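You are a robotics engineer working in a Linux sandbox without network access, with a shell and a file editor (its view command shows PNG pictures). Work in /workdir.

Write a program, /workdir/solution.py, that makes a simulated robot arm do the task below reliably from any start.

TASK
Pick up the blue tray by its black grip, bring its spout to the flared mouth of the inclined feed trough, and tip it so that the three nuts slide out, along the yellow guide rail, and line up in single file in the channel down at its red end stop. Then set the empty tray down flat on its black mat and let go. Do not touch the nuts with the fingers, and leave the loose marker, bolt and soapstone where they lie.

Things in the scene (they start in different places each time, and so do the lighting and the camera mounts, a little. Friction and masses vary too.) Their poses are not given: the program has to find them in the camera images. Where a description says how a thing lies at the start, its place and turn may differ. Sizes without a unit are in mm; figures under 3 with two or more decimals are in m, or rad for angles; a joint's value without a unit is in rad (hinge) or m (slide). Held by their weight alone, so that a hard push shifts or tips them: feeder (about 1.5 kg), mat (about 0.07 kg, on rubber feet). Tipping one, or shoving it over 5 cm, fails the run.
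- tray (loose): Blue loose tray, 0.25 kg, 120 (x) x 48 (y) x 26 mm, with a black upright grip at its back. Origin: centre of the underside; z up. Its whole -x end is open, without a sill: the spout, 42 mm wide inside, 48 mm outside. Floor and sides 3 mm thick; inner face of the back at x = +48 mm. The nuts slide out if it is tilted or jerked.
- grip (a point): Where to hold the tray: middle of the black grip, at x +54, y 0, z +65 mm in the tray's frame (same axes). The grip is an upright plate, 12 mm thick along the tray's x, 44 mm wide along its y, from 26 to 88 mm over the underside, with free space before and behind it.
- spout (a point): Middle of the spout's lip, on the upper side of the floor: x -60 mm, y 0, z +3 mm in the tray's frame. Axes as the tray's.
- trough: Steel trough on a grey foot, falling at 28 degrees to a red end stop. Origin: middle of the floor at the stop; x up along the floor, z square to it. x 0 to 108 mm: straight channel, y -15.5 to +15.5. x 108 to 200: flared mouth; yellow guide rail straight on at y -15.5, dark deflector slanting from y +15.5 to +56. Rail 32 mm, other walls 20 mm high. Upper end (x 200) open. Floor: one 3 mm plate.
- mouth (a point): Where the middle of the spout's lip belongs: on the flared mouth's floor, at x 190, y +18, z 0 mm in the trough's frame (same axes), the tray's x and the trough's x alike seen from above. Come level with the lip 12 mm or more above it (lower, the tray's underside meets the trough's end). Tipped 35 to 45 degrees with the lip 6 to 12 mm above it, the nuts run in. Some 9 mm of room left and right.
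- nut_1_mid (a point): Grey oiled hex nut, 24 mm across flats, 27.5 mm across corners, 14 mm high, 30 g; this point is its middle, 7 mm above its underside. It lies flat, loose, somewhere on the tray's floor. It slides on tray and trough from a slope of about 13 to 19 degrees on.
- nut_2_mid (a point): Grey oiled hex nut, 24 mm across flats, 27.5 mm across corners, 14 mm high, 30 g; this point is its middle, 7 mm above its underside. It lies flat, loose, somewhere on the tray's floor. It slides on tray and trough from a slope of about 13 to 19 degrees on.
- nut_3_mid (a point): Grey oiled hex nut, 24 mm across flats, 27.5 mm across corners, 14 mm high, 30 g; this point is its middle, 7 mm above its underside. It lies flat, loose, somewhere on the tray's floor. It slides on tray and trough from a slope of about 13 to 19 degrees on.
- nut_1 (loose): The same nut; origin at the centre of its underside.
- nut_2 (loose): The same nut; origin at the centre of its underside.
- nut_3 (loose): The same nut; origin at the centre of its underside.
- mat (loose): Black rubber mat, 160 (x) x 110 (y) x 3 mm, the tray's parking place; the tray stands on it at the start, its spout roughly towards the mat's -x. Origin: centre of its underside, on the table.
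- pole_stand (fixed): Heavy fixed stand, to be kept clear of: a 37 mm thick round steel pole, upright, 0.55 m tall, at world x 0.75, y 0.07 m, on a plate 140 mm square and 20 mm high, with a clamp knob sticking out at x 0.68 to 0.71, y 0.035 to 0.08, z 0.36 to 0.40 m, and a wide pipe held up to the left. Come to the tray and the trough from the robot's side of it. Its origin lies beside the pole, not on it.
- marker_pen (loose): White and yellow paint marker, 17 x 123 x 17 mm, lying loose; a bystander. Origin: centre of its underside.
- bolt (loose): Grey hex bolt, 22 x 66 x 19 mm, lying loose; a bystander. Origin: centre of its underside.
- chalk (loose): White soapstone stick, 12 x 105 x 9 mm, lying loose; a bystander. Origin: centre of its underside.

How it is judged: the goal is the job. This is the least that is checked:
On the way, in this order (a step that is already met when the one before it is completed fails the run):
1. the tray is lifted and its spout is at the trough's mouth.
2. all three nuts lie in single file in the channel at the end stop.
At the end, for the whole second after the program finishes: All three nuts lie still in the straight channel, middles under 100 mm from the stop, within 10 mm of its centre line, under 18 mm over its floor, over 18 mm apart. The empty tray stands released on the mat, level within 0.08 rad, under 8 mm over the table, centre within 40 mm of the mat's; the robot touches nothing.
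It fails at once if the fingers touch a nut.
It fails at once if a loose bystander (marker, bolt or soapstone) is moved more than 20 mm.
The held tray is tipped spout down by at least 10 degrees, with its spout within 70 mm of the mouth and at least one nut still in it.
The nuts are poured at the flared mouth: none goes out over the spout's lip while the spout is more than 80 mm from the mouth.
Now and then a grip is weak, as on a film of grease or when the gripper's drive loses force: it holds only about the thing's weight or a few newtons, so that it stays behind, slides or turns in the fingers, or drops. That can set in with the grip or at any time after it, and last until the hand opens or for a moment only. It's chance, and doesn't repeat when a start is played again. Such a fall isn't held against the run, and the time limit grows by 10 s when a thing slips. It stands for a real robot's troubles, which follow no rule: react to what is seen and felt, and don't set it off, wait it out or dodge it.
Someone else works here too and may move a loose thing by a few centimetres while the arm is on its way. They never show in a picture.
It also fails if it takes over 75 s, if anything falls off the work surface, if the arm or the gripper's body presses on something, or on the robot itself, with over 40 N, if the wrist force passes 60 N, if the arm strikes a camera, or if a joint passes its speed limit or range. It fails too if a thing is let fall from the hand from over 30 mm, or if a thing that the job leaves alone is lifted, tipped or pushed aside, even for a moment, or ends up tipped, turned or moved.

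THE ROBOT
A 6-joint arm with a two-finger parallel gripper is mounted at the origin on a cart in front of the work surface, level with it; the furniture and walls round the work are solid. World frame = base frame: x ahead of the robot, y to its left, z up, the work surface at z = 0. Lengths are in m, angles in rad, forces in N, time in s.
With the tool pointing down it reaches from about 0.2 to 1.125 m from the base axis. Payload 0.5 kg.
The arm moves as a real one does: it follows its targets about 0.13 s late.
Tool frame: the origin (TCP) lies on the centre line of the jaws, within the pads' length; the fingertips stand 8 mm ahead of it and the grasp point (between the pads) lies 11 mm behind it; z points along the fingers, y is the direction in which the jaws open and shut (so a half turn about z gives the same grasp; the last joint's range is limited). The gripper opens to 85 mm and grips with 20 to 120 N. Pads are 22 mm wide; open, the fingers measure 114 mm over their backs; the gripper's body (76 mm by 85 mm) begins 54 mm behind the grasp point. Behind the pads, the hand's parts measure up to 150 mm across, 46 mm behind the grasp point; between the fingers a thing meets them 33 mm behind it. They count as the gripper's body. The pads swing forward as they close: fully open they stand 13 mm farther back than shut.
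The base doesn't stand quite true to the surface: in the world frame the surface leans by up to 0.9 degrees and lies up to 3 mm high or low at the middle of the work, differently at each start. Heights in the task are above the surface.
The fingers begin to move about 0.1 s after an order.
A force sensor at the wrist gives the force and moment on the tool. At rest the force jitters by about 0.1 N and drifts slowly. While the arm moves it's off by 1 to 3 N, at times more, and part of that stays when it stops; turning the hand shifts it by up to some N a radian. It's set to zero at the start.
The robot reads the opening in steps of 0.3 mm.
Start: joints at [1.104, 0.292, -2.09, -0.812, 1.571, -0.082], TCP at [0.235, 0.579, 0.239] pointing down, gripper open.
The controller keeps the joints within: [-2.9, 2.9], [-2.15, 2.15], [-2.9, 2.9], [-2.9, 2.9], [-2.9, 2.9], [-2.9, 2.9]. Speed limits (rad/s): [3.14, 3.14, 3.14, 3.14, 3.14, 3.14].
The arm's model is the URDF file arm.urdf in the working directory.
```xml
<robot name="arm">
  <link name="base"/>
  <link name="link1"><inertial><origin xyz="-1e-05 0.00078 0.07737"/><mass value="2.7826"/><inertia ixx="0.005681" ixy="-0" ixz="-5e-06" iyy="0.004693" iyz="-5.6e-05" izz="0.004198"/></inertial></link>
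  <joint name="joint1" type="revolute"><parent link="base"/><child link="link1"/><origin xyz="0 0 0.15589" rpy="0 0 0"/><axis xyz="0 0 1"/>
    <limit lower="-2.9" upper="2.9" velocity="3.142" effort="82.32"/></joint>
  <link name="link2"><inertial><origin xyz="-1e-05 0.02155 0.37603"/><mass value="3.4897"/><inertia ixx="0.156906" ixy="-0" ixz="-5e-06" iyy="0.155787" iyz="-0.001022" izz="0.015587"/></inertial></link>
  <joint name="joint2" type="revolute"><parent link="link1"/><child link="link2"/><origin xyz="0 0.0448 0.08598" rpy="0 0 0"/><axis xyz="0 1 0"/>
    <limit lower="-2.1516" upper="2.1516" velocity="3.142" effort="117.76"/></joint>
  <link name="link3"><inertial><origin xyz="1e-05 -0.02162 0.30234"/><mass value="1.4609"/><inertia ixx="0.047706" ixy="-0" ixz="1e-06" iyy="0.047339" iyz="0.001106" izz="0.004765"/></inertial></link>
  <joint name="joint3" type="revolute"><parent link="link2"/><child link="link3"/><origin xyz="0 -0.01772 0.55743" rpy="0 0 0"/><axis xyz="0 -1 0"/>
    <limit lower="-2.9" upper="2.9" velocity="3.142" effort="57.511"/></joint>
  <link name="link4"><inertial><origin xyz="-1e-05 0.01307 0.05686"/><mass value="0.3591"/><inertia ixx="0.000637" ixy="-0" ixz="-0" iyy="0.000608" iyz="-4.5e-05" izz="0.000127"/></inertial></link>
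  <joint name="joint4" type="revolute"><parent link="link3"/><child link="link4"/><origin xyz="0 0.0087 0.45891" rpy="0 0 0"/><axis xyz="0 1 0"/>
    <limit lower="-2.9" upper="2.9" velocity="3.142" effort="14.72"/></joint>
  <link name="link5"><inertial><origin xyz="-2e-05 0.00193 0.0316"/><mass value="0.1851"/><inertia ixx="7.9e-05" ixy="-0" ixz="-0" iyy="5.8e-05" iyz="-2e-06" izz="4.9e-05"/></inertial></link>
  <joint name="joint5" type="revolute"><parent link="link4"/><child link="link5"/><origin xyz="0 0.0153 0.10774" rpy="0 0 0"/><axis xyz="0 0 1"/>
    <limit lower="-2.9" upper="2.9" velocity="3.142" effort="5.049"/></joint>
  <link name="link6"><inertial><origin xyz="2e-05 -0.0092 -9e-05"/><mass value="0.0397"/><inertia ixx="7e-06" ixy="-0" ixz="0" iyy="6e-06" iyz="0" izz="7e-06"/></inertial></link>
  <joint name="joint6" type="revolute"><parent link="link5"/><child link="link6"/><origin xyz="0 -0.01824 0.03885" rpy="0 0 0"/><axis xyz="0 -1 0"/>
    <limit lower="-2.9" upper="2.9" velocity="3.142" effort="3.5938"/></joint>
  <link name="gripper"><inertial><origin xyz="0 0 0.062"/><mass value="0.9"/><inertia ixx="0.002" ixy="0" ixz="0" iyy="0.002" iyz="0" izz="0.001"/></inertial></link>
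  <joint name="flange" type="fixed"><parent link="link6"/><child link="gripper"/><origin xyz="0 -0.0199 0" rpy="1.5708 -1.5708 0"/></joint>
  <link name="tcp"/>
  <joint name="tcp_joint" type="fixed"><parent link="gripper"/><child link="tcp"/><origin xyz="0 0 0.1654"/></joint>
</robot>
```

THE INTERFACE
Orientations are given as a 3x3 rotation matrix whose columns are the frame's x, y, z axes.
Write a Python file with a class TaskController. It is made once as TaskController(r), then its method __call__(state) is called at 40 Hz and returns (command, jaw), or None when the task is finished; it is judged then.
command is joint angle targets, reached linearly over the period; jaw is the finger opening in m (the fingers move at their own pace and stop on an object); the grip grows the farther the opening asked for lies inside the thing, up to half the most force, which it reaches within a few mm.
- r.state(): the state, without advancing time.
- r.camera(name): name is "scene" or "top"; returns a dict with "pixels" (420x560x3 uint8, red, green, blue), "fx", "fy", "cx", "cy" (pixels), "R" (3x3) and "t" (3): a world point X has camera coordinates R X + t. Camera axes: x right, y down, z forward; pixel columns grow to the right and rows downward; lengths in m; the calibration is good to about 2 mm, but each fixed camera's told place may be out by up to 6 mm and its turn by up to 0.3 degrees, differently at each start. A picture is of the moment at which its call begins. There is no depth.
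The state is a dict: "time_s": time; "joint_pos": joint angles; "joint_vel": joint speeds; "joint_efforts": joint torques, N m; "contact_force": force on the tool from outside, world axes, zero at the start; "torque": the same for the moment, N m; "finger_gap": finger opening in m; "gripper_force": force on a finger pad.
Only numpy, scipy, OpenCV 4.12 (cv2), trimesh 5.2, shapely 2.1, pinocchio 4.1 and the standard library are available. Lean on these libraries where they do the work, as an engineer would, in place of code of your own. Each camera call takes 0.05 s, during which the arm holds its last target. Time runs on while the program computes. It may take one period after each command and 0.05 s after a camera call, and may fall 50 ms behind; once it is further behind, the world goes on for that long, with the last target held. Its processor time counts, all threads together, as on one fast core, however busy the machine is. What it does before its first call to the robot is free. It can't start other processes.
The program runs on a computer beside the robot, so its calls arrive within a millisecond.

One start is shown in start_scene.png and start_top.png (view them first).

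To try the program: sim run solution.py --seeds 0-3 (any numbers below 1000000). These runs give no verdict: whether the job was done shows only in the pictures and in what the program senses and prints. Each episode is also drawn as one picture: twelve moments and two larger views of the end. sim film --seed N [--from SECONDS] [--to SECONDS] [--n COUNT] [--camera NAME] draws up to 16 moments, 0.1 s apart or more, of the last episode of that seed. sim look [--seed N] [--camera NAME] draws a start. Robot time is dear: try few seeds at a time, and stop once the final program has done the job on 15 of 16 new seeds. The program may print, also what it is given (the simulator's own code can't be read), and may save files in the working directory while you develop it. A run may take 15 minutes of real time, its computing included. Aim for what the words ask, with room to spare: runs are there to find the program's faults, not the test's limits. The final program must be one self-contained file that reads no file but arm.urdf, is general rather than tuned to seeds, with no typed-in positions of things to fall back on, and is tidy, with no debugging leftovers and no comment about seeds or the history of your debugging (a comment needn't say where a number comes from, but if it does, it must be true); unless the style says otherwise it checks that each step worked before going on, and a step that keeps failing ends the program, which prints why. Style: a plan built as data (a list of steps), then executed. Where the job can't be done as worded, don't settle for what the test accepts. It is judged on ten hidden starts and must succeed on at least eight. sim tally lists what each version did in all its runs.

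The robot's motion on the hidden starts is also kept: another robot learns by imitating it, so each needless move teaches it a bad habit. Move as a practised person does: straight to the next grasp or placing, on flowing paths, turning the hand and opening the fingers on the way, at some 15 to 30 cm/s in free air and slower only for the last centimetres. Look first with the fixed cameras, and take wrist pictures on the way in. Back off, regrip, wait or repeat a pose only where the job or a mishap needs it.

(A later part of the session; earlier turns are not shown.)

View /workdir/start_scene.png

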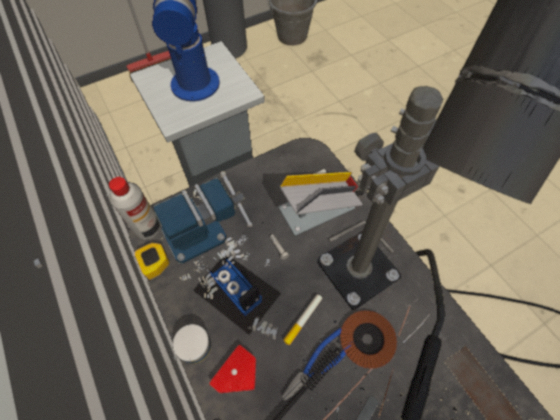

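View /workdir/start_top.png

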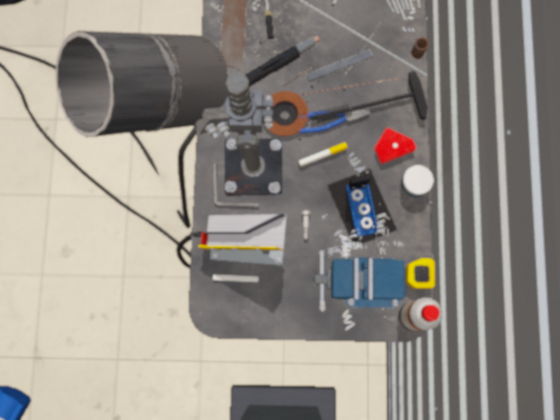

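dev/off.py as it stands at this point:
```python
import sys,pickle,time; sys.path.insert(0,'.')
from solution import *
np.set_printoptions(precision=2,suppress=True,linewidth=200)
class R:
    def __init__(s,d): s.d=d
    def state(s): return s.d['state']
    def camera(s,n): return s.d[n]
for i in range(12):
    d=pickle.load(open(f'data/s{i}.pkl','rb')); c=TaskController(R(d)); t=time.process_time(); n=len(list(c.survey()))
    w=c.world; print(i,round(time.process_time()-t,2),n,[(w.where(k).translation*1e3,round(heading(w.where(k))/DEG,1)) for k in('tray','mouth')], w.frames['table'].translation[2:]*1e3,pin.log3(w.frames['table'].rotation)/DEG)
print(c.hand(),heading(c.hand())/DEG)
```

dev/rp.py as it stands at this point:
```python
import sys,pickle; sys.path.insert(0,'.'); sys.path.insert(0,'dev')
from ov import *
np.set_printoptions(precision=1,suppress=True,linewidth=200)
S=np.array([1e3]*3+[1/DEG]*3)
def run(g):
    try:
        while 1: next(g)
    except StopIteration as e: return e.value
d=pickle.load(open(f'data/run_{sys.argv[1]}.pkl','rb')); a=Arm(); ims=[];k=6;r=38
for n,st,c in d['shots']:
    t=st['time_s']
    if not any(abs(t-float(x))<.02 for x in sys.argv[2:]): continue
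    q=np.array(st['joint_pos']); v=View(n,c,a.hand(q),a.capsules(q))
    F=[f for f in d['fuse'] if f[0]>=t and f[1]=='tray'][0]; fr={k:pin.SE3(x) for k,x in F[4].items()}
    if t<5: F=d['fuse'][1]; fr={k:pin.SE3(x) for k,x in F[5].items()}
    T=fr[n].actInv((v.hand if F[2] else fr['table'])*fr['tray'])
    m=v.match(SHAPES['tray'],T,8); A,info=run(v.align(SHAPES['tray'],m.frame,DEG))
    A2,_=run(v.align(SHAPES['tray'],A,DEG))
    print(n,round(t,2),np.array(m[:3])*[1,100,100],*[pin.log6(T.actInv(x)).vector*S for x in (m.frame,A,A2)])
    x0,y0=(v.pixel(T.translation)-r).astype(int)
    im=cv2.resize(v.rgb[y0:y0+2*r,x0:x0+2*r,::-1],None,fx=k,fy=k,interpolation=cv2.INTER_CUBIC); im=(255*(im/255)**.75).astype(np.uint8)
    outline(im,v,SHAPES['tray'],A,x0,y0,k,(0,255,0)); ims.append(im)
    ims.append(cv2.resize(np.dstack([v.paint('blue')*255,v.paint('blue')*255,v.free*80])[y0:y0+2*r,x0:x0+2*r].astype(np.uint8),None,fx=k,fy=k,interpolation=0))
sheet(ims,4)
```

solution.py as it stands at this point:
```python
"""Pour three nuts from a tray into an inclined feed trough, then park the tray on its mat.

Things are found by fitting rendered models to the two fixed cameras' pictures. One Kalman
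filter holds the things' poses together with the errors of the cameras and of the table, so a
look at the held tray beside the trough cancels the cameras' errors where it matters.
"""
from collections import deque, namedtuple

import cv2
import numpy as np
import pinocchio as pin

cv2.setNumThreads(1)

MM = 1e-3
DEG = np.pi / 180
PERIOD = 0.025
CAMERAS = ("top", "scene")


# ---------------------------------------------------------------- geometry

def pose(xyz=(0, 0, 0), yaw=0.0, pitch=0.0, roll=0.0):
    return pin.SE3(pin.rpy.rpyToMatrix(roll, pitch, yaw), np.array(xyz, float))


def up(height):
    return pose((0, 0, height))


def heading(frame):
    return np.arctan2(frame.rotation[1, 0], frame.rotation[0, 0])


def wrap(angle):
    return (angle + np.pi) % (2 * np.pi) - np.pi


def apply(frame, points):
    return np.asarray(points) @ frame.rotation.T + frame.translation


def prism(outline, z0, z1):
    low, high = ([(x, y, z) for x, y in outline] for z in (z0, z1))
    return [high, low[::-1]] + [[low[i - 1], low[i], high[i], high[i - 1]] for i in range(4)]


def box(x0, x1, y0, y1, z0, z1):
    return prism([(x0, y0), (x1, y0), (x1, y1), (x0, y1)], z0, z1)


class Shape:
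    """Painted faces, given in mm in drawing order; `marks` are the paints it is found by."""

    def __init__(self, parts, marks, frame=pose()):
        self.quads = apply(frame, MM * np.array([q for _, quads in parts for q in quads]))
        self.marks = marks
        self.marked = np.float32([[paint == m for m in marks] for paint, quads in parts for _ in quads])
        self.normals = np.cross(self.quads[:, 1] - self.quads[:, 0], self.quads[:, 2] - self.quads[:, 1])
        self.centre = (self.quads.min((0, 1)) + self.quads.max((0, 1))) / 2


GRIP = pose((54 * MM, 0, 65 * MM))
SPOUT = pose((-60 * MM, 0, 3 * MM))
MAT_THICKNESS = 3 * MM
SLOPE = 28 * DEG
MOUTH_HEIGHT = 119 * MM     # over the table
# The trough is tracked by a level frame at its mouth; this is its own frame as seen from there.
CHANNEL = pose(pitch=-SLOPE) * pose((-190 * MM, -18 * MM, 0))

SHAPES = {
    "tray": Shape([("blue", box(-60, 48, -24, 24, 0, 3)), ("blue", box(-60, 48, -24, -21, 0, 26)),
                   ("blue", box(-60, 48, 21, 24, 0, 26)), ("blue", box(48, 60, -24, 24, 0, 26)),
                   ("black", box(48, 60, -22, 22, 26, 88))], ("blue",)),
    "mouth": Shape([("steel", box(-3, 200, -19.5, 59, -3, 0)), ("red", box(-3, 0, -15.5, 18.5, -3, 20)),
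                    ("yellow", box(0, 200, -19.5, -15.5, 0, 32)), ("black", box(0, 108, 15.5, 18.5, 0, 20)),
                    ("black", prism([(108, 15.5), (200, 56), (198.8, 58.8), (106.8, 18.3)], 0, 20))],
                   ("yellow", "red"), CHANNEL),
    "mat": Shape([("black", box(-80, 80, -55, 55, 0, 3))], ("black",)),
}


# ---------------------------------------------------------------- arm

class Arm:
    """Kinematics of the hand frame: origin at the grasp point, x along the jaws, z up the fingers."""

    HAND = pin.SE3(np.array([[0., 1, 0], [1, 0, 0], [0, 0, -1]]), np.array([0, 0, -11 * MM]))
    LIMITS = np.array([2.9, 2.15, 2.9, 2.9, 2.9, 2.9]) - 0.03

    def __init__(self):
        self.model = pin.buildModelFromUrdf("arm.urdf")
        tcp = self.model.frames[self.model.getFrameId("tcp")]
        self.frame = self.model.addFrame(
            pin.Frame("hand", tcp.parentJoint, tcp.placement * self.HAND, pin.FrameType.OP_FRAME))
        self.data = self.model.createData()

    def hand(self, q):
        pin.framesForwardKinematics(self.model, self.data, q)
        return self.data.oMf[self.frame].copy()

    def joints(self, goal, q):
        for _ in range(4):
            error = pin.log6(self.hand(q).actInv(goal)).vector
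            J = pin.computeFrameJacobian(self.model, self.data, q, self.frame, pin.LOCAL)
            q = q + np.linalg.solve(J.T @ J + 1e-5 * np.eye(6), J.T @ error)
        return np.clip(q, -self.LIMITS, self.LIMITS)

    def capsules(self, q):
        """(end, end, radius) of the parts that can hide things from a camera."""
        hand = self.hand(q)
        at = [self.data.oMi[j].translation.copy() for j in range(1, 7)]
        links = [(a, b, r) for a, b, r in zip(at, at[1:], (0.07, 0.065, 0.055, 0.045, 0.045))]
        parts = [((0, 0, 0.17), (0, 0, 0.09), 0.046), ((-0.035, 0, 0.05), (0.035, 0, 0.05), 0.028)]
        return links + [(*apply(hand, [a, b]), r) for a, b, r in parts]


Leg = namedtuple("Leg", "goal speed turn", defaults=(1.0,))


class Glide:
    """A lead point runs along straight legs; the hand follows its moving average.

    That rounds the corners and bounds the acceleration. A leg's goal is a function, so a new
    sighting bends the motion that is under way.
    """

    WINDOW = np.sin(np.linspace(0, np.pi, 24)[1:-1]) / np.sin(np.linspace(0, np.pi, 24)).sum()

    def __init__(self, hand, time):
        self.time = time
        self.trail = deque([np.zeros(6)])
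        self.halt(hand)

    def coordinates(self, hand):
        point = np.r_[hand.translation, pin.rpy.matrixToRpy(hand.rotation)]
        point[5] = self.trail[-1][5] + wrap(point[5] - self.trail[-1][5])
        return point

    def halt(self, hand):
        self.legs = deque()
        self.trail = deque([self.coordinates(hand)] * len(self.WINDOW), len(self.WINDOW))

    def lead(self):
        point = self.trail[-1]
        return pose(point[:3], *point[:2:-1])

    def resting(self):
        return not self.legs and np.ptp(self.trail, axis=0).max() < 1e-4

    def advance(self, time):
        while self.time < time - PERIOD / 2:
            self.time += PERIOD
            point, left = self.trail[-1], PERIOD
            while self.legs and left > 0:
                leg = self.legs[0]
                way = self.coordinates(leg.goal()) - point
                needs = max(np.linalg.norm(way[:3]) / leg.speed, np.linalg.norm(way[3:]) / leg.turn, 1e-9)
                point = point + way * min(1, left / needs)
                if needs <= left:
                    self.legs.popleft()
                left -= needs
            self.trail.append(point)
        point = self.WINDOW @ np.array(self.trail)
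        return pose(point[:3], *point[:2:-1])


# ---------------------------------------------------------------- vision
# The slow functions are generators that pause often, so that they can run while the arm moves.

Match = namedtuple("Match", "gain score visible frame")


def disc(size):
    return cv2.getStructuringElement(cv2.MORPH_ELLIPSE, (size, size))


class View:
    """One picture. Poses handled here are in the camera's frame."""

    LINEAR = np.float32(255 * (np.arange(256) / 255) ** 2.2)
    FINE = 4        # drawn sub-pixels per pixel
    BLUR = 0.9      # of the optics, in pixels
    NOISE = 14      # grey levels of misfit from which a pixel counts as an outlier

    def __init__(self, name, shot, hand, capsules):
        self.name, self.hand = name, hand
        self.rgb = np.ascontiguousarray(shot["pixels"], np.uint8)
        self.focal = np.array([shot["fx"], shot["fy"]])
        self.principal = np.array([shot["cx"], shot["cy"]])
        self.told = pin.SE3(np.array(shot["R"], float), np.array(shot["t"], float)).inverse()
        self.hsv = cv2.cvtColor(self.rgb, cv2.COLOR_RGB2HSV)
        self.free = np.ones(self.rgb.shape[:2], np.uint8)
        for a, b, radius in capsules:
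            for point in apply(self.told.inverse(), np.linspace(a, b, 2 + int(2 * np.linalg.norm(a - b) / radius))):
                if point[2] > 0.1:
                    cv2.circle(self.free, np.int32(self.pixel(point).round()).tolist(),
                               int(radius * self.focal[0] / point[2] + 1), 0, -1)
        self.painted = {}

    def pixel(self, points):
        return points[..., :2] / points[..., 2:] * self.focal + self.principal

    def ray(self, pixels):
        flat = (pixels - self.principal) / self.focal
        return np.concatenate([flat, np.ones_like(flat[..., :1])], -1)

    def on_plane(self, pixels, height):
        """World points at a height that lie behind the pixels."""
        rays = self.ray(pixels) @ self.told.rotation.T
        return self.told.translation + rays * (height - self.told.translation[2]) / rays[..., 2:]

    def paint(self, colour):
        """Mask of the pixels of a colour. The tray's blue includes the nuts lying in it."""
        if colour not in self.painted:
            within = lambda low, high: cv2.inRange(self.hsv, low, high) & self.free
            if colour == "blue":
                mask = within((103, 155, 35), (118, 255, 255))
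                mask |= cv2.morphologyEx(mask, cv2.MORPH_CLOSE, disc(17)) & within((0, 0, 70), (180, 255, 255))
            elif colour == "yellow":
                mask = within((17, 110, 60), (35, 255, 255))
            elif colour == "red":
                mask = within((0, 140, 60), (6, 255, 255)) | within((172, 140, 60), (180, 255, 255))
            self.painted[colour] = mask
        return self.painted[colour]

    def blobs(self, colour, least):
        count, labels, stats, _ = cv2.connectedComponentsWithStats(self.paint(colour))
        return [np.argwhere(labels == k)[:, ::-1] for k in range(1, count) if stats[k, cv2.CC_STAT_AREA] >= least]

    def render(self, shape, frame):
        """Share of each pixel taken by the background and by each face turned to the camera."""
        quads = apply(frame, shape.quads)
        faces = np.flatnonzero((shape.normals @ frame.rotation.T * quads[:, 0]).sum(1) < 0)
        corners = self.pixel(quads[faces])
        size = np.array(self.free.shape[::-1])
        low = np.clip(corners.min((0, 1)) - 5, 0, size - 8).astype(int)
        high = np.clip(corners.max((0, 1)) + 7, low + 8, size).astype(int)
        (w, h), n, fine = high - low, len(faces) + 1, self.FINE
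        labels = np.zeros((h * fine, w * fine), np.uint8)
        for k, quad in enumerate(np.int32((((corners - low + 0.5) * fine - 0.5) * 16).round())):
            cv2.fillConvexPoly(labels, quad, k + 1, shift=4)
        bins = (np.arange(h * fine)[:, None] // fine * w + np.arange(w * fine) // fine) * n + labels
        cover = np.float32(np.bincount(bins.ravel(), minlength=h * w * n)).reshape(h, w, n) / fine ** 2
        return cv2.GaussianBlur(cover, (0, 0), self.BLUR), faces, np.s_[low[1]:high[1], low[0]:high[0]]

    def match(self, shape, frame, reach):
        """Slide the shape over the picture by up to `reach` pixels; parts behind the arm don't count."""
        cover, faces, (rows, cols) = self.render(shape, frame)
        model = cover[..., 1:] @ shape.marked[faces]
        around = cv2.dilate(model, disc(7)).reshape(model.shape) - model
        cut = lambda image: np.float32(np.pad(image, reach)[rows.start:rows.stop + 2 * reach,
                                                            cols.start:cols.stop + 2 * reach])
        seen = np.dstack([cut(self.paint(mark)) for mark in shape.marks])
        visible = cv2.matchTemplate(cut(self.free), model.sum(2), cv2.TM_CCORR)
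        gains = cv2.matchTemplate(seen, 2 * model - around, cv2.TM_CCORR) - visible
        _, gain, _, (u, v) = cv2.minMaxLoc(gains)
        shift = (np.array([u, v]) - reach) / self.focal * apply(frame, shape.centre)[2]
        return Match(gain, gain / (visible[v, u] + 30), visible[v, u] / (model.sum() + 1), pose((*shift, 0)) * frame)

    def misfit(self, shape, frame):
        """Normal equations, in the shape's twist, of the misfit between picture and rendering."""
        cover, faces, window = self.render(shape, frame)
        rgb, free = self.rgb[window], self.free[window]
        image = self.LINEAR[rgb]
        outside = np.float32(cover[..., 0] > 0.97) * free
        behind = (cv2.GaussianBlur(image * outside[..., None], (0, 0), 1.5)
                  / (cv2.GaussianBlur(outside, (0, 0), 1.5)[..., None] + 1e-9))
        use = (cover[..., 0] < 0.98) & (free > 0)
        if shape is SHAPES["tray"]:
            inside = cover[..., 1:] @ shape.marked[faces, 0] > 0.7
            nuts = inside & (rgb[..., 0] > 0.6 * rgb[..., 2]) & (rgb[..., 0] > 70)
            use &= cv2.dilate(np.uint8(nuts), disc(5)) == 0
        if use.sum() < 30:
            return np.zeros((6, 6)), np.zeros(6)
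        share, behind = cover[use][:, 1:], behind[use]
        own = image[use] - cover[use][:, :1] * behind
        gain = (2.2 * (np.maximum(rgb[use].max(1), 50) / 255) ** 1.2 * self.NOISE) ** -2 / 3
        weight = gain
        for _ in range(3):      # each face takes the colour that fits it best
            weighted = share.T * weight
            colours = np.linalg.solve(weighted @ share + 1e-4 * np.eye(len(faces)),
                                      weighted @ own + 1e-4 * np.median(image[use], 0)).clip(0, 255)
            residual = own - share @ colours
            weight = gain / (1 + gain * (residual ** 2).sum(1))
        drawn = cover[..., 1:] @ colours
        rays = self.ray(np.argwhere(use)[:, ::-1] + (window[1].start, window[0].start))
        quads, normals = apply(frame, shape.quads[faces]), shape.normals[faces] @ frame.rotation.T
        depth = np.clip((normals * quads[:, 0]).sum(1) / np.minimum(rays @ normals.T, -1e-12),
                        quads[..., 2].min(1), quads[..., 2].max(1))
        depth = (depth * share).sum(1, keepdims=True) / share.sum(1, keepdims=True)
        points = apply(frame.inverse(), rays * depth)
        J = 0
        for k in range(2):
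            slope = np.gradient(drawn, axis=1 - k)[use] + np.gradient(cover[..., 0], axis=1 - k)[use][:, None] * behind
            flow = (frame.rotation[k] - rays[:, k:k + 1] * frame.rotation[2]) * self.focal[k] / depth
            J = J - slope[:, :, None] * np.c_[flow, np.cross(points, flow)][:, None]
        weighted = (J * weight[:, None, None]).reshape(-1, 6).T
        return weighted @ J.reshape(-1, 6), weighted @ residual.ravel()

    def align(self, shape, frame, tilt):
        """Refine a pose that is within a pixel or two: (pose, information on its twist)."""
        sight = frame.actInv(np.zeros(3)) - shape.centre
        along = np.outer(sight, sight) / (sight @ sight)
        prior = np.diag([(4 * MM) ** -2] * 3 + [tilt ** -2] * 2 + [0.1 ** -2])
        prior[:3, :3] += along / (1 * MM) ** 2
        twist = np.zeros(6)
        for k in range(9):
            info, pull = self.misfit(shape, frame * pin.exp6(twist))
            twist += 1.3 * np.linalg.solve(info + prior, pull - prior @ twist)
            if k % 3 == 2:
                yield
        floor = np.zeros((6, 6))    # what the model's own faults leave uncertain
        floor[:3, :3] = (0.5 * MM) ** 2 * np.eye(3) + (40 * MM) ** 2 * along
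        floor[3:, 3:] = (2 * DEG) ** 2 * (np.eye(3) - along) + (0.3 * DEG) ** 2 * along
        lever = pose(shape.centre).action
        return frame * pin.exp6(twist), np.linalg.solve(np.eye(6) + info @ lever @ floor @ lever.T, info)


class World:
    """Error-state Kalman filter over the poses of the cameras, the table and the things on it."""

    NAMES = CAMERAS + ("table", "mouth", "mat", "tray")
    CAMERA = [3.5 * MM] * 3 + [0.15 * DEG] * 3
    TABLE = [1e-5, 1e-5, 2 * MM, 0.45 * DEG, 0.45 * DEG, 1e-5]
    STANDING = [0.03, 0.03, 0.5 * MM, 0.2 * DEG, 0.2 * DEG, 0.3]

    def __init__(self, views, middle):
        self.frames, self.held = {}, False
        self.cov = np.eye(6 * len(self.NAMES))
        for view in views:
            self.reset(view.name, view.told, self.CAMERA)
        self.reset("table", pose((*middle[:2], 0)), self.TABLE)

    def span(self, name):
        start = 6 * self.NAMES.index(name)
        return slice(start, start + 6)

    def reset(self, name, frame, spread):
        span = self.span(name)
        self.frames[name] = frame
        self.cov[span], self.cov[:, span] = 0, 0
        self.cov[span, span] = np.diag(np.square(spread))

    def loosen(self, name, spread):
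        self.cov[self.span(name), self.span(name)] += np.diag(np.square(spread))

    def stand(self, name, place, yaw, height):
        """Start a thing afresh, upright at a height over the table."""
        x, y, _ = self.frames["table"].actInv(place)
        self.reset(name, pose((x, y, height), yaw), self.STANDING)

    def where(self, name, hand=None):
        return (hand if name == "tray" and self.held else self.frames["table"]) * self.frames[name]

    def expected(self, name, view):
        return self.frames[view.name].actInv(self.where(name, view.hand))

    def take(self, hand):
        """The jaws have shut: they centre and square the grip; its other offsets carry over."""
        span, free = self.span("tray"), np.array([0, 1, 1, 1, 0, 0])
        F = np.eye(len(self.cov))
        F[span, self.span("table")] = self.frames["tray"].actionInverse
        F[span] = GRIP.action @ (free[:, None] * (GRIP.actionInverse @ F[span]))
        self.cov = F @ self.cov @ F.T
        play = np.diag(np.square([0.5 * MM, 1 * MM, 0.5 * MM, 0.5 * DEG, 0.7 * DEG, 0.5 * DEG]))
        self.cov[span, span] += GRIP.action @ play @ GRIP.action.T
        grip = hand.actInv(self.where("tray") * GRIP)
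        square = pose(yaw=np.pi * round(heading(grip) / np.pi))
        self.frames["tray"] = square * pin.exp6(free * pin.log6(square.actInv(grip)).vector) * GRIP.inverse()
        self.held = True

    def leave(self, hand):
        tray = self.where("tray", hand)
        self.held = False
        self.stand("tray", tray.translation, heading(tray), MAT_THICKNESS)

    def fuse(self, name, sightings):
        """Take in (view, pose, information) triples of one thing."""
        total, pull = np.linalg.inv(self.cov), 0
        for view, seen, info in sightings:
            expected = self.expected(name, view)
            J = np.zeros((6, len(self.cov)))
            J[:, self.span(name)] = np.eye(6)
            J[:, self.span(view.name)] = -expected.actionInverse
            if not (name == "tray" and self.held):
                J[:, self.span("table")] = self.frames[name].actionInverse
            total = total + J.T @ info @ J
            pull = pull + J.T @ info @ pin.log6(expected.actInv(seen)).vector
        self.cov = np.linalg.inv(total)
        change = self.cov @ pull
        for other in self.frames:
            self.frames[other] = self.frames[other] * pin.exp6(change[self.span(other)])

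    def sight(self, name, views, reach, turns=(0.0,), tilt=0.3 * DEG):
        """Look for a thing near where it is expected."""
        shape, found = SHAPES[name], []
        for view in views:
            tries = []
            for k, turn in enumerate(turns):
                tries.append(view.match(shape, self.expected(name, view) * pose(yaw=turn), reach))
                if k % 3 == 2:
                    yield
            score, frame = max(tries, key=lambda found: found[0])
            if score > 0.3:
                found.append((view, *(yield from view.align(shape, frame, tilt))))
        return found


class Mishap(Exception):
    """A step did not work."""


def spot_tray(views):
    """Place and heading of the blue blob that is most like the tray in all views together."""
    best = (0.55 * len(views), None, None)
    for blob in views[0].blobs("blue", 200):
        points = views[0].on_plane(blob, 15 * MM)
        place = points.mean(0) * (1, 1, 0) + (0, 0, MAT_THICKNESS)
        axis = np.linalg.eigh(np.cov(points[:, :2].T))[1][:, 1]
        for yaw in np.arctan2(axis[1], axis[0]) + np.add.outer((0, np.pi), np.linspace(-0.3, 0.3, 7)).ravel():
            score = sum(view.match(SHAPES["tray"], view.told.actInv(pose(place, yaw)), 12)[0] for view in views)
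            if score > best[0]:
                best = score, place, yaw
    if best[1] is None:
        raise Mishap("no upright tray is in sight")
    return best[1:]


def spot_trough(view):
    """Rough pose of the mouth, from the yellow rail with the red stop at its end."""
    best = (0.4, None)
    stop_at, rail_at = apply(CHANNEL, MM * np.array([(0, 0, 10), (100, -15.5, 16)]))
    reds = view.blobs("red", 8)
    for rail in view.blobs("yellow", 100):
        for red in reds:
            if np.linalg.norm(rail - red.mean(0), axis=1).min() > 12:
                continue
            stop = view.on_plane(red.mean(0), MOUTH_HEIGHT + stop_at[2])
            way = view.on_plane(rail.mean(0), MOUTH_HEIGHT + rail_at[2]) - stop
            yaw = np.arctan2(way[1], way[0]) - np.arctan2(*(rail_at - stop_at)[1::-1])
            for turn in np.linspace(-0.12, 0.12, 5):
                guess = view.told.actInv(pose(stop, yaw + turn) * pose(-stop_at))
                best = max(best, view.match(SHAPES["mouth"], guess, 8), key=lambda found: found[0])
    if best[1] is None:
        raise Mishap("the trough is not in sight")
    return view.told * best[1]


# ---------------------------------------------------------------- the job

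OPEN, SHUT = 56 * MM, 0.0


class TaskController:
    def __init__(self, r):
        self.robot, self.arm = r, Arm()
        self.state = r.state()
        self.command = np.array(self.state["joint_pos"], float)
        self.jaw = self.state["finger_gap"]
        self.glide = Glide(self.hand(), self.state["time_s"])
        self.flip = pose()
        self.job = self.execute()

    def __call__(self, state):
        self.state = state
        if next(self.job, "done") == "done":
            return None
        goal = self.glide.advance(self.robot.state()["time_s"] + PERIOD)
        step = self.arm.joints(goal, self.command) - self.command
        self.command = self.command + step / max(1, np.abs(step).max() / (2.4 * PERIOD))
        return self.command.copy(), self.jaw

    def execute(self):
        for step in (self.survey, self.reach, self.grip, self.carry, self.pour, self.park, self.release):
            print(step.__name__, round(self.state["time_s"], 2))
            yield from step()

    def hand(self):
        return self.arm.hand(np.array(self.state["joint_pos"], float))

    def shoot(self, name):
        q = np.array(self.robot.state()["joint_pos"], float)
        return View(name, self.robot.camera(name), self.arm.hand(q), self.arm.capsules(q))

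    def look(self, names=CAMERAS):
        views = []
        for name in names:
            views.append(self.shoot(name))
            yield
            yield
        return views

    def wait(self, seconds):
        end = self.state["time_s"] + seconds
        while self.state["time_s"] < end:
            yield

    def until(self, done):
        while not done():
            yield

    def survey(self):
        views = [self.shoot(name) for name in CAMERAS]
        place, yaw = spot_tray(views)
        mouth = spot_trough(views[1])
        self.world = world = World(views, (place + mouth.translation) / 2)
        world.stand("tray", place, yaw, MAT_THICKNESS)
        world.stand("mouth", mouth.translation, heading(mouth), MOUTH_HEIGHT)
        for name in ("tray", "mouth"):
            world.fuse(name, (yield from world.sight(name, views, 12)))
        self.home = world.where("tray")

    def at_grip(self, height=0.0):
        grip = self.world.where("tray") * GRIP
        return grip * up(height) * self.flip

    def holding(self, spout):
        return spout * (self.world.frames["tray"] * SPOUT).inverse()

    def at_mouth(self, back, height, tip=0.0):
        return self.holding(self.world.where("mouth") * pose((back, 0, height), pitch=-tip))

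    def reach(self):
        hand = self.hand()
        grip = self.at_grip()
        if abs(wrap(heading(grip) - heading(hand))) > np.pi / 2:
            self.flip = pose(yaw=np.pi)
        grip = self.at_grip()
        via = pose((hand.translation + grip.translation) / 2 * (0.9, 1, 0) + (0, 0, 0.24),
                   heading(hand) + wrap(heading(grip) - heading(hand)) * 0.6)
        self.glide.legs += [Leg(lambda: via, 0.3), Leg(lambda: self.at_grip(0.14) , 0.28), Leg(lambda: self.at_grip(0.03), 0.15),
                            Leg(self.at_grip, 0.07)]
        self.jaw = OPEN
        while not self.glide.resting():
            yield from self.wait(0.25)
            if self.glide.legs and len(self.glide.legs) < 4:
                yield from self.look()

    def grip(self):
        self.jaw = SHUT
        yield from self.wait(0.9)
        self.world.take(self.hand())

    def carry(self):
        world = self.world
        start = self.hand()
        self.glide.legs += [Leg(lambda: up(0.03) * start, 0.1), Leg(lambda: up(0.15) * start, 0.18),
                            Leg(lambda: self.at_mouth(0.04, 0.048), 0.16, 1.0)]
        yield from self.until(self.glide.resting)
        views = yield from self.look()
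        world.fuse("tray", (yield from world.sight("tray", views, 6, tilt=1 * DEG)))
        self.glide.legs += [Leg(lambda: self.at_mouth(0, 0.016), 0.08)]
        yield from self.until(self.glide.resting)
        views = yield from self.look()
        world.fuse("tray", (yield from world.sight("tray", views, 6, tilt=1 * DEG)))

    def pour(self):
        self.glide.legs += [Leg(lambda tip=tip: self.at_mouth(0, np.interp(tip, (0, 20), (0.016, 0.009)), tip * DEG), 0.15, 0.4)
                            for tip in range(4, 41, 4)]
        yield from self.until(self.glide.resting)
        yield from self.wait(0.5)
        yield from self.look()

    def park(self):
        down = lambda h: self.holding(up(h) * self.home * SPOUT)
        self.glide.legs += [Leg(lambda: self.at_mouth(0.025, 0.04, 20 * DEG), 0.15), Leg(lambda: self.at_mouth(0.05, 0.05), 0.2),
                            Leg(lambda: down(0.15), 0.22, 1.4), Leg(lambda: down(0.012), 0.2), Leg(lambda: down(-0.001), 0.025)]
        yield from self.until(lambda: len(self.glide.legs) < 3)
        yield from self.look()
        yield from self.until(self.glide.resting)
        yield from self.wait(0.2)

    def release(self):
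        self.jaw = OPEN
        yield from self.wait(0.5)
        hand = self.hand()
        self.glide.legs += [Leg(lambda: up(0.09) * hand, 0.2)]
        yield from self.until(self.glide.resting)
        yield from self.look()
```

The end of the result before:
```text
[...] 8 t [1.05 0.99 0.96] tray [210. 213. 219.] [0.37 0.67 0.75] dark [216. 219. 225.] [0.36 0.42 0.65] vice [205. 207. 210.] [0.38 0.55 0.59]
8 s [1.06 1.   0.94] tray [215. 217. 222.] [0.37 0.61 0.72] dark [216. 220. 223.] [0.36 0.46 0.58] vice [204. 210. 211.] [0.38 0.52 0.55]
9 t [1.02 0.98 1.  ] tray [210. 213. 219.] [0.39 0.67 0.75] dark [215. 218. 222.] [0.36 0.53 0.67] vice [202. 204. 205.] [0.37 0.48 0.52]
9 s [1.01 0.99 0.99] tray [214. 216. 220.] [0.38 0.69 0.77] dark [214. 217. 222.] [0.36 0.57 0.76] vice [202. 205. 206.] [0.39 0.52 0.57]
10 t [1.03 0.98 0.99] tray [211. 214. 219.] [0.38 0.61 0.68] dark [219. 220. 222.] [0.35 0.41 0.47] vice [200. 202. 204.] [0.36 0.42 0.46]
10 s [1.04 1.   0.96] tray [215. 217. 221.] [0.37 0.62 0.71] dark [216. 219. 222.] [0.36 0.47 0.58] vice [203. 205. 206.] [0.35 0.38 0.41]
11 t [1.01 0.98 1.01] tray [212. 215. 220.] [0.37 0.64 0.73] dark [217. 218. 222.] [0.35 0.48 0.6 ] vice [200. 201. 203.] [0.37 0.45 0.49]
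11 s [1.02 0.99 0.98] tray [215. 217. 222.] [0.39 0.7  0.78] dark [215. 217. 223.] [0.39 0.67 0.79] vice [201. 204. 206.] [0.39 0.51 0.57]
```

```bash
cd /workdir; python3 - <<'E'
s=open('solution.py').read()
def rep(a,b):
    global s
    assert s.count(a)==1,(s.count(a),a); s=s.replace(a,b)
def between(a,b,new):
    global s
    i=s.index(a); j=s.index(b,i) if b else len(s); s=s[:i]+new+s[j:]
rep('''        self.hsv = cv2.cvtColor(self.rgb, cv2.COLOR_RGB2HSV)
''','''        sample = np.float32(self.rgb[::6, ::6]).reshape(-1, 3)
        grey = sample[(sample.min(1) > 0.82 * sample.max(1)) & (sample.max(1) < 130)].sum(0) + 1
        balanced = cv2.transform(cv2.GaussianBlur(self.rgb, (3, 3), 0.6), np.diag(grey.mean() / grey))
        self.hsv = cv2.cvtColor(balanced, cv2.COLOR_RGB2HSV_FULL)
''')
between("    def paint(self","    def blobs(",'''    def paint(self, colour):
        """How much, from 0 to 1, each pixel has a colour. The tray's blue includes the nuts in it."""
        if colour not in self.painted:
            within = lambda low, high: cv2.inRange(self.hsv, low, high) & self.free
            if colour == "blue":
                mask = within((151, 85, 28), (168, 255, 255)) | within((146, 160, 28), (168, 255, 255))
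                mask = cv2.medianBlur(mask, 3)
                mask |= cv2.morphologyEx(mask, cv2.MORPH_CLOSE, np.ones((13, 13))) & within((0, 0, 70), (255,) * 3)
            elif colour == "yellow":
                mask = within((24, 100, 60), (50, 255, 255))
            elif colour == "red":
                mask = within((0, 130, 60), (9, 255, 255)) | within((244, 130, 60), (255, 255, 255))
            else:
                value = np.float32(self.hsv[..., 2])
                mask = np.clip(3.2 - 4 * value / (cv2.blur(value, (121, 121)) + 1), 0, 1) * self.free
            self.painted[colour] = mask
        return self.painted[colour]

''')
rep('''            if k % 3 == 2:
                yield
        floor''','''            if k % 2:
                yield
        floor''')
rep("for k in range(9):","for k in range(8):")
rep("((-0.035, 0, 0.05), (0.035, 0, 0.05), 0.028)]","((-0.04, 0, 0.055), (0.04, 0, 0.055), 0.022),\n                 ((0, 0, 0.04), (0, 0, -0.005), 0.02)]")
between("    def sight(self","class Mishap",'''    def search(self, name, view, reach, turns=(0.0,)):
        """The best match of a thing near where it is expected."""
        tries = []
        for turn in turns:
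            tries.append(view.match(SHAPES[name], self.expected(name, view) * pose(yaw=turn), reach))
            if len(tries) % 3 == 0:
                yield
        return max(tries, key=lambda match: match.gain)

    def sight(self, name, views, reach, turns=(0.0,), tilt=0.3 * DEG):
        """Sightings of a thing in those views that show it."""
        found = []
        for view in views:
            match = yield from self.search(name, view, reach, turns)
            if match.score > 0.2 and match.visible > 0.3:
                found.append(Sighting(view, *(yield from view.align(SHAPES[name], match.frame, tilt))))
        return found

    def stray(self, name, sightings):
        """The greatest distance, across the line of sight, between a thing as expected and as seen."""
        corners, worst = SHAPES[name].quads[0], 0.0
        for view, seen, _ in sightings:
            expected = apply(self.expected(name, view), corners)
            pixels = view.pixel(apply(seen, corners)) - view.pixel(expected)
            worst = max(worst, (np.linalg.norm(pixels / view.focal, axis=1) * expected[:, 2]).max())
        return worst


''')
rep('''Match = namedtuple("Match", "gain score visible frame")
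''','''Match = namedtuple("Match", "gain score visible frame")
Sighting = namedtuple("Sighting", "view frame info")
''')
rep("best = (0.55 * len(views), None, None)","best = (0.25 * len(views), None, None)")
rep('yaw)), 12)[0] for view in views)','yaw)), 12).score for view in views)')
between("def spot_trough(","# ---------------------------------------------------------------- the job",'''def spot_trough(view):
    """Rough pose of the mouth, from the yellow rail with the red stop at its end."""
    stop_at, rail_at = apply(CHANNEL, MM * np.array([(0, 0, 10), (100, -15.5, 16)]))
    reds, tries = view.blobs("red", 8), []
    for rail in view.blobs("yellow", 100):
        for red in reds:
            if np.linalg.norm(rail - red.mean(0), axis=1).min() > 12:
                continue
            stop = view.on_plane(red.mean(0), MOUTH_HEIGHT + stop_at[2])
            way = view.on_plane(rail.mean(0), MOUTH_HEIGHT + rail_at[2]) - stop
            yaw = np.arctan2(way[1], way[0]) - np.arctan2(*(rail_at - stop_at)[1::-1])
            for turn in np.linspace(-0.12, 0.12, 7):
                tries.append(view.match(SHAPES["mouth"], view.told.actInv(pose(stop, yaw + turn) * pose(-stop_at)), 8))
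    best = max(tries, key=lambda match: match.score, default=None)
    if best is None or best.score < 0.2:
        raise Mishap("the trough is not in sight")
    return view.told * best.frame


''')
between("# ---------------------------------------------------------------- the job",None,'''# ---------------------------------------------------------------- the job

OPEN, SHUT = 64 * MM, 0.0
CARRY_HEIGHT = 0.165    # of the tray's underside: over the trough's rail and the vice


def blend(a, b, share):
    """The pose part of the way from a to b, on a straight line."""
    return pin.SE3(a.rotation @ pin.exp3(share * pin.log3(a.rotation.T @ b.rotation)),
                   a.translation + share * (b.translation - a.translation))


def bezier(frames, share):
    while len(frames) > 1:
        frames = [blend(a, b, share) for a, b in zip(frames, frames[1:])]
    return frames[0]


def at_height(frame, z):
    return up(z - frame.translation[2]) * frame


class TaskController:
    def __init__(self, r):
        self.robot, self.arm = r, Arm()
        self.state = r.state()
        self.command = np.array(self.state["joint_pos"], float)
        self.jaw = self.state["finger_gap"]
        self.glide = Glide(self.hand(), self.state["time_s"])
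        self.ahead = 0.0
        self.flip = pose()
        self.job = self.execute()

    def __call__(self, state):
        self.state = state
        if next(self.job, "done") == "done":
            return None
        goal = self.glide.advance(self.robot.state()["time_s"] + PERIOD + self.ahead)
        step = self.arm.joints(goal, self.command) - self.command
        self.command = self.command + step / max(1, np.abs(step).max() / (2.4 * PERIOD))
        return self.command.copy(), self.jaw

    def execute(self):
        for step in (self.survey, self.reach, self.grip, self.carry, self.pour, self.park, self.release):
            print(step.__name__, round(self.state["time_s"], 2))
            yield from step()

    # -------- sensing

    def hand(self):
        return self.arm.hand(np.array(self.state["joint_pos"], float))

    def look(self, names=CAMERAS):
        """Take pictures. The target is led a little first, to even out the hold during each."""
        views = []
        for name in names:
            self.ahead = PERIOD
            yield
            self.ahead = 0.0
            q = np.array(self.robot.state()["joint_pos"], float)
            views.append(View(name, self.robot.camera(name), self.arm.hand(q), self.arm.capsules(q)))
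            yield
        return views

    def wait(self, seconds):
        end = self.state["time_s"] + seconds
        while self.state["time_s"] < end:
            yield

    def until(self, done):
        while not done():
            yield

    def legs_left(self, count):
        return self.until(lambda: len(self.glide.legs) <= count)

    # -------- goals for the hand

    def at_grip(self, height=0.0):
        return self.world.where("tray") * GRIP * up(height) * self.flip

    def holding(self, spout):
        return spout * (self.world.frames["tray"] * SPOUT).inverse()

    def by_mouth(self, back, height, tip=0.0):
        return self.world.where("mouth") * pose((back, 0, height), pitch=-tip)

    def by_mat(self, height):
        return self.world.where("mat") * up(MAT_THICKNESS + height) * SPOUT

    def lead_spout(self, where, speed, turn=1.0):
        self.glide.legs.append(Leg(lambda: self.holding(where()), speed, turn))

    # -------- steps

    def survey(self):
        views = yield from self.look()
        place, yaw = spot_tray(views)
        mouth = spot_trough(views[1])
        self.world = world = World(views, (place + mouth.translation) / 2)
        world.stand("tray", place, yaw, MAT_THICKNESS)
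        world.stand("mouth", mouth.translation, heading(mouth), MOUTH_HEIGHT)
        for name in ("tray", "mouth"):
            world.fuse(name, (yield from world.sight(name, views, 12)))
        world.stand("mat", world.where("tray").translation, heading(world.where("tray")), 0.0)

    def recheck_tray(self):
        world = self.world
        views = yield from self.look(("scene",))
        seen = yield from world.sight("tray", views, 5)
        print("recheck", round(self.state["time_s"], 2), len(seen), world.stray("tray", seen))
        if not seen or world.stray("tray", seen) > 4 * MM:
            seen = yield from world.sight("tray", views, 28, np.linspace(-0.48, 0.48, 9))
            if seen:
                print("the tray has been moved", world.stray("tray", seen))
                tray = world.frames["scene"] * seen[0].frame
                eye = world.frames["scene"].translation
                place = eye + (tray.translation - eye) * (eye[2] - world.where("tray").translation[2]) / (eye[2] - tray.translation[2])
                world.stand("tray", place, heading(tray), MAT_THICKNESS)
                world.fuse("tray", (yield from world.sight("tray", views, 4)))

    def reach(self):
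        start = self.hand()

        def arc(share):
            over = self.at_grip(0.17)
            inward = over.translation * (1, 1, 0)
            bend = pose(-0.22 * inward / np.linalg.norm(inward)) * over
            return bezier([start, bend, over, self.at_grip(0.055)], share)

        shares = np.linspace(0, 1, 21)[1:]
        self.glide.legs += [Leg(lambda s=s: arc(s), np.interp(s, (0.5, 1), (0.3, 0.13))) for s in shares]
        self.glide.legs.append(Leg(self.at_grip, 0.08))
        self.jaw = OPEN
        for distance in (0.4, 0.25, 0.17, 0.11):
            yield from self.until(lambda: np.linalg.norm(self.hand().translation - self.at_grip().translation) < distance)
            yield from self.recheck_tray()
        yield from self.until(lambda: np.linalg.norm(self.hand().translation - self.at_grip().translation) < 0.008)

    def grip(self):
        self.jaw = SHUT
        yield from self.until(lambda: self.state["gripper_force"] > 30 or self.state["finger_gap"] < 0.006)
        self.world.take(self.hand())

    def sight_held(self, names=CAMERAS):
        world = self.world
        views = yield from self.look(names)
        seen = yield from world.sight("tray", views, 10, tilt=1 * DEG)
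        print("held", len(seen), world.stray("tray", seen))
        world.fuse("tray", seen)
        return views

    def carry(self):
        start = self.world.where("tray", self.hand()) * SPOUT
        high = at_height(start, CARRY_HEIGHT)
        self.lead_spout(lambda: up(0.012) * start, 0.08)
        self.lead_spout(lambda: up(-0.025) * high, 0.18)
        for share in (0.25, 0.5, 0.75, 1):
            self.lead_spout(lambda share=share: blend(high, self.by_mouth(0.045, 0.048), share), 0.17, 1.1)
        self.lead_spout(lambda: self.by_mouth(0.012, 0.028, 2 * DEG), 0.055)
        self.lead_spout(lambda: self.by_mouth(0, 0.016, 5 * DEG), 0.04)
        yield from self.legs_left(2)
        yield from self.wait(0.1)
        yield from self.sight_held()
        yield from self.legs_left(0)

    def pour(self):
        for tip in range(8, 41, 4):
            self.lead_spout(lambda tip=tip: self.by_mouth(0, np.interp(tip, (5, 20), (0.016, 0.009)), tip * DEG), 0.15,
                            0.2 if tip < 13 else 0.4)
        views = yield from self.sight_held()
        world = self.world
        for view in views:
            match = yield from world.search("mat", view, 25, np.linspace(-0.5, 0.5, 11))
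            print("mat", view.name, np.round(match[:3], 2), pin.log6(world.expected("mat", view).actInv(match.frame)).vector.round(3))
        mat = world.frames["scene"] * match.frame
        world.stand("mat", views[1].on_plane(views[1].pixel(match.frame.translation), 0.0), heading(mat), 0.0)
        yield from self.until(self.glide.resting)
        yield from self.wait(0.1)
        yield from self.sight_held(("scene",))

    def park(self):
        self.lead_spout(lambda: self.by_mouth(0.02, 0.035, 28 * DEG), 0.15)
        for share in (0.25, 0.5, 0.75, 1):
            self.lead_spout(lambda share=share: blend(self.by_mouth(0.035, 0.048, 20 * DEG), self.by_mat(0.155), share), 0.24, 1.4)
        self.lead_spout(lambda: self.by_mat(0.012), 0.2)
        self.lead_spout(lambda: self.by_mat(-0.008), 0.025)
        yield from self.legs_left(1)
        yield from self.until(lambda: self.hand().translation[2] < self.holding(self.by_mat(0.008)).translation[2])
        weight = self.state["contact_force"][2]
        yield from self.until(lambda: self.state["contact_force"][2] > weight + 3.5 or self.glide.resting())
        print("down at", (self.hand().translation[2] - self.holding(self.by_mat(0)).translation[2]) / MM)
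        self.glide.halt(self.hand())

    def release(self):
        self.jaw = OPEN
        self.world.leave(self.hand())
        yield from self.until(lambda: self.state["finger_gap"] > 0.02)
        hand = self.hand()
        self.glide.legs += [Leg(lambda: up(0.065) * hand, 0.2), Leg(lambda: pose((-0.05, 0.03, 0.15)) * hand, 0.22)]
        yield from self.until(self.glide.resting)
        yield from self.recheck_tray()
        yield from self.look(("top",))
''')
open('solution.py','w').write(s)
E
OMP_NUM_THREADS=1 python3 dev/off.py | cut -c1-150; python3 dev/rp.py 9b5476 3.41 3.86  9.21 9.31 10.68 10.78
```

View /workdir/pics/a.png

```text
0 0.26 16 [(array([ 639.33, -127.17,    3.66]), np.float64(0.5)), (array([447.84, -25.31, 119.45]), np.float64(-93.5))] [0.54] [-0.05 -0.02  0.  ]
1 0.27 20 [(array([ 647.62, -105.96,    2.13]), np.float64(25.6)), (array([539.14,   6.42, 118.71]), np.float64(-79.5))] [-0.55] [ 0.14  0.11 -0.  ]
2 0.23 16 [(array([ 626.29, -146.77,    3.23]), np.float64(-30.5)), (array([437.27,  10.56, 119.46]), np.float64(-92.5))] [0.34] [ 0.22 -0.1  -0.  ]
3 0.23 16 [(array([ 646.44, -176.  ,    2.99]), np.float64(1.6)), (array([520.08, -36.52, 118.94]), np.float64(-93.4))] [-0.04] [ 0.07 -0.1  -0.  ]
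4 0.18 16 [(array([ 650.56, -153.53,    2.78]), np.float64(5.7)), (array([504.94, -36.48, 119.03]), np.float64(-93.3))] [-0.09] [ 0.13 -0.01 -0.  ]
5 0.22 16 [(array([ 659.71, -159.83,    2.45]), np.float64(43.2)), (array([442.53,  10.75, 119.05]), np.float64(-90.8))] [-0.25] [ 0.24 -0.04 -0.  ]
6 0.2 16 [(array([ 655.69, -189.5 ,    2.98]), np.float64(11.4)), (array([492.14, -47.65, 119.01]), np.float64(-87.8))] [-0.] [-0.01  0.02 -0.  ]
7 0.22 16 [(array([ 658.97, -156.11,    3.3 ]), np.float64(26.9)), (array([528.96, -20.79, 119.27]), np.float64(-89.7))] [0.27] [ 0.12 -0.12 -0.  ]
8 0.22 16 [(array([ 648.82, -107.02,    2.76]), np.float64(-21.0)), (array([513.84, -52.29, 118.76]), np.float64(-80.1))] [-0.23] [ 0.03 -0.02 -0.  ]
9 0.22 16 [(array([ 649.03, -116.48,    3.53]), np.float64(3.3)), (array([558.71,   3.13, 119.45]), np.float64(-81.3))] [0.47] [-0.05  0.03 -0.  ]
10 0.21 16 [(array([ 633.68, -105.95,    3.07]), np.float64(16.1)), (array([485.97,  37.98, 119.2 ]), np.float64(-76.9))] [0.14] [ 0.02  0.03 -0.  ]
11 0.22 16 [(array([641.44, -88.52,   2.89]), np.float64(-2.0)), (array([495.01,  33.95, 118.97]), np.float64(-84.9))] [-0.06] [ 0.01  0.02 -0.  ]
  R =
     0.92687      0.37538   0.00111968
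   -0.375382     0.926868   0.00220285
-0.000210892  -0.00246206     0.999997
  p = 0.234269 0.578654  0.24919
 -22.047920343540692
scene 3.41 [677.7  71.3  99.9] [ 0.  0.  0.  0. -0.  0.] [-0.  -0.4  0.1  0.   0.  -0.4] [ 0.1 -0.7  0.3 -0.3 -0.  -0.4]
scene 3.86 [496.6  65.1  79.5] [ 0.  0.  0.  0. -0.  0.] [ 0.1 -0.5 -0.3 -1.1  0.1  0. ] [ 0.  -0.8 -0.5 -1.9  0.1  0.1]
top 9.21 [722.9  79.9  62.4] [-3.6 -4.1 -0.6  0.   0.  -0. ] [-1.8 -2.6 -0.3 -0.5  0.5 -0. ] [-1.6 -2.6 -0.1 -1.   0.9  0. ]
scene 9.31 [954.8  69.   95.4] [-1.6 -3.1  2.   0.   0.  -0. ] [-0.3 -2.2  0.8 -1.7  0.2  0.2] [-0.4 -2.5  0.7 -2.4  0.4  0.1]
top 10.68 [550.7  67.4  59.9] [ 4.   0.3  0.   0.   0.  -0. ] [ 5.  -0.   0.2 -0.8  0.2  0.3] [ 5.  -0.1  0.4 -1.4  0.3  0.4]
scene 10.78 [830.   67.5  95.1] [ 5.6 -2.9  0.1  0.   0.  -0. ] [ 5.2 -0.9  0.1 -1.4  0.3 -0.8] [ 5.5 -0.4  1.1 -2.1  0.4 -0.8]
```

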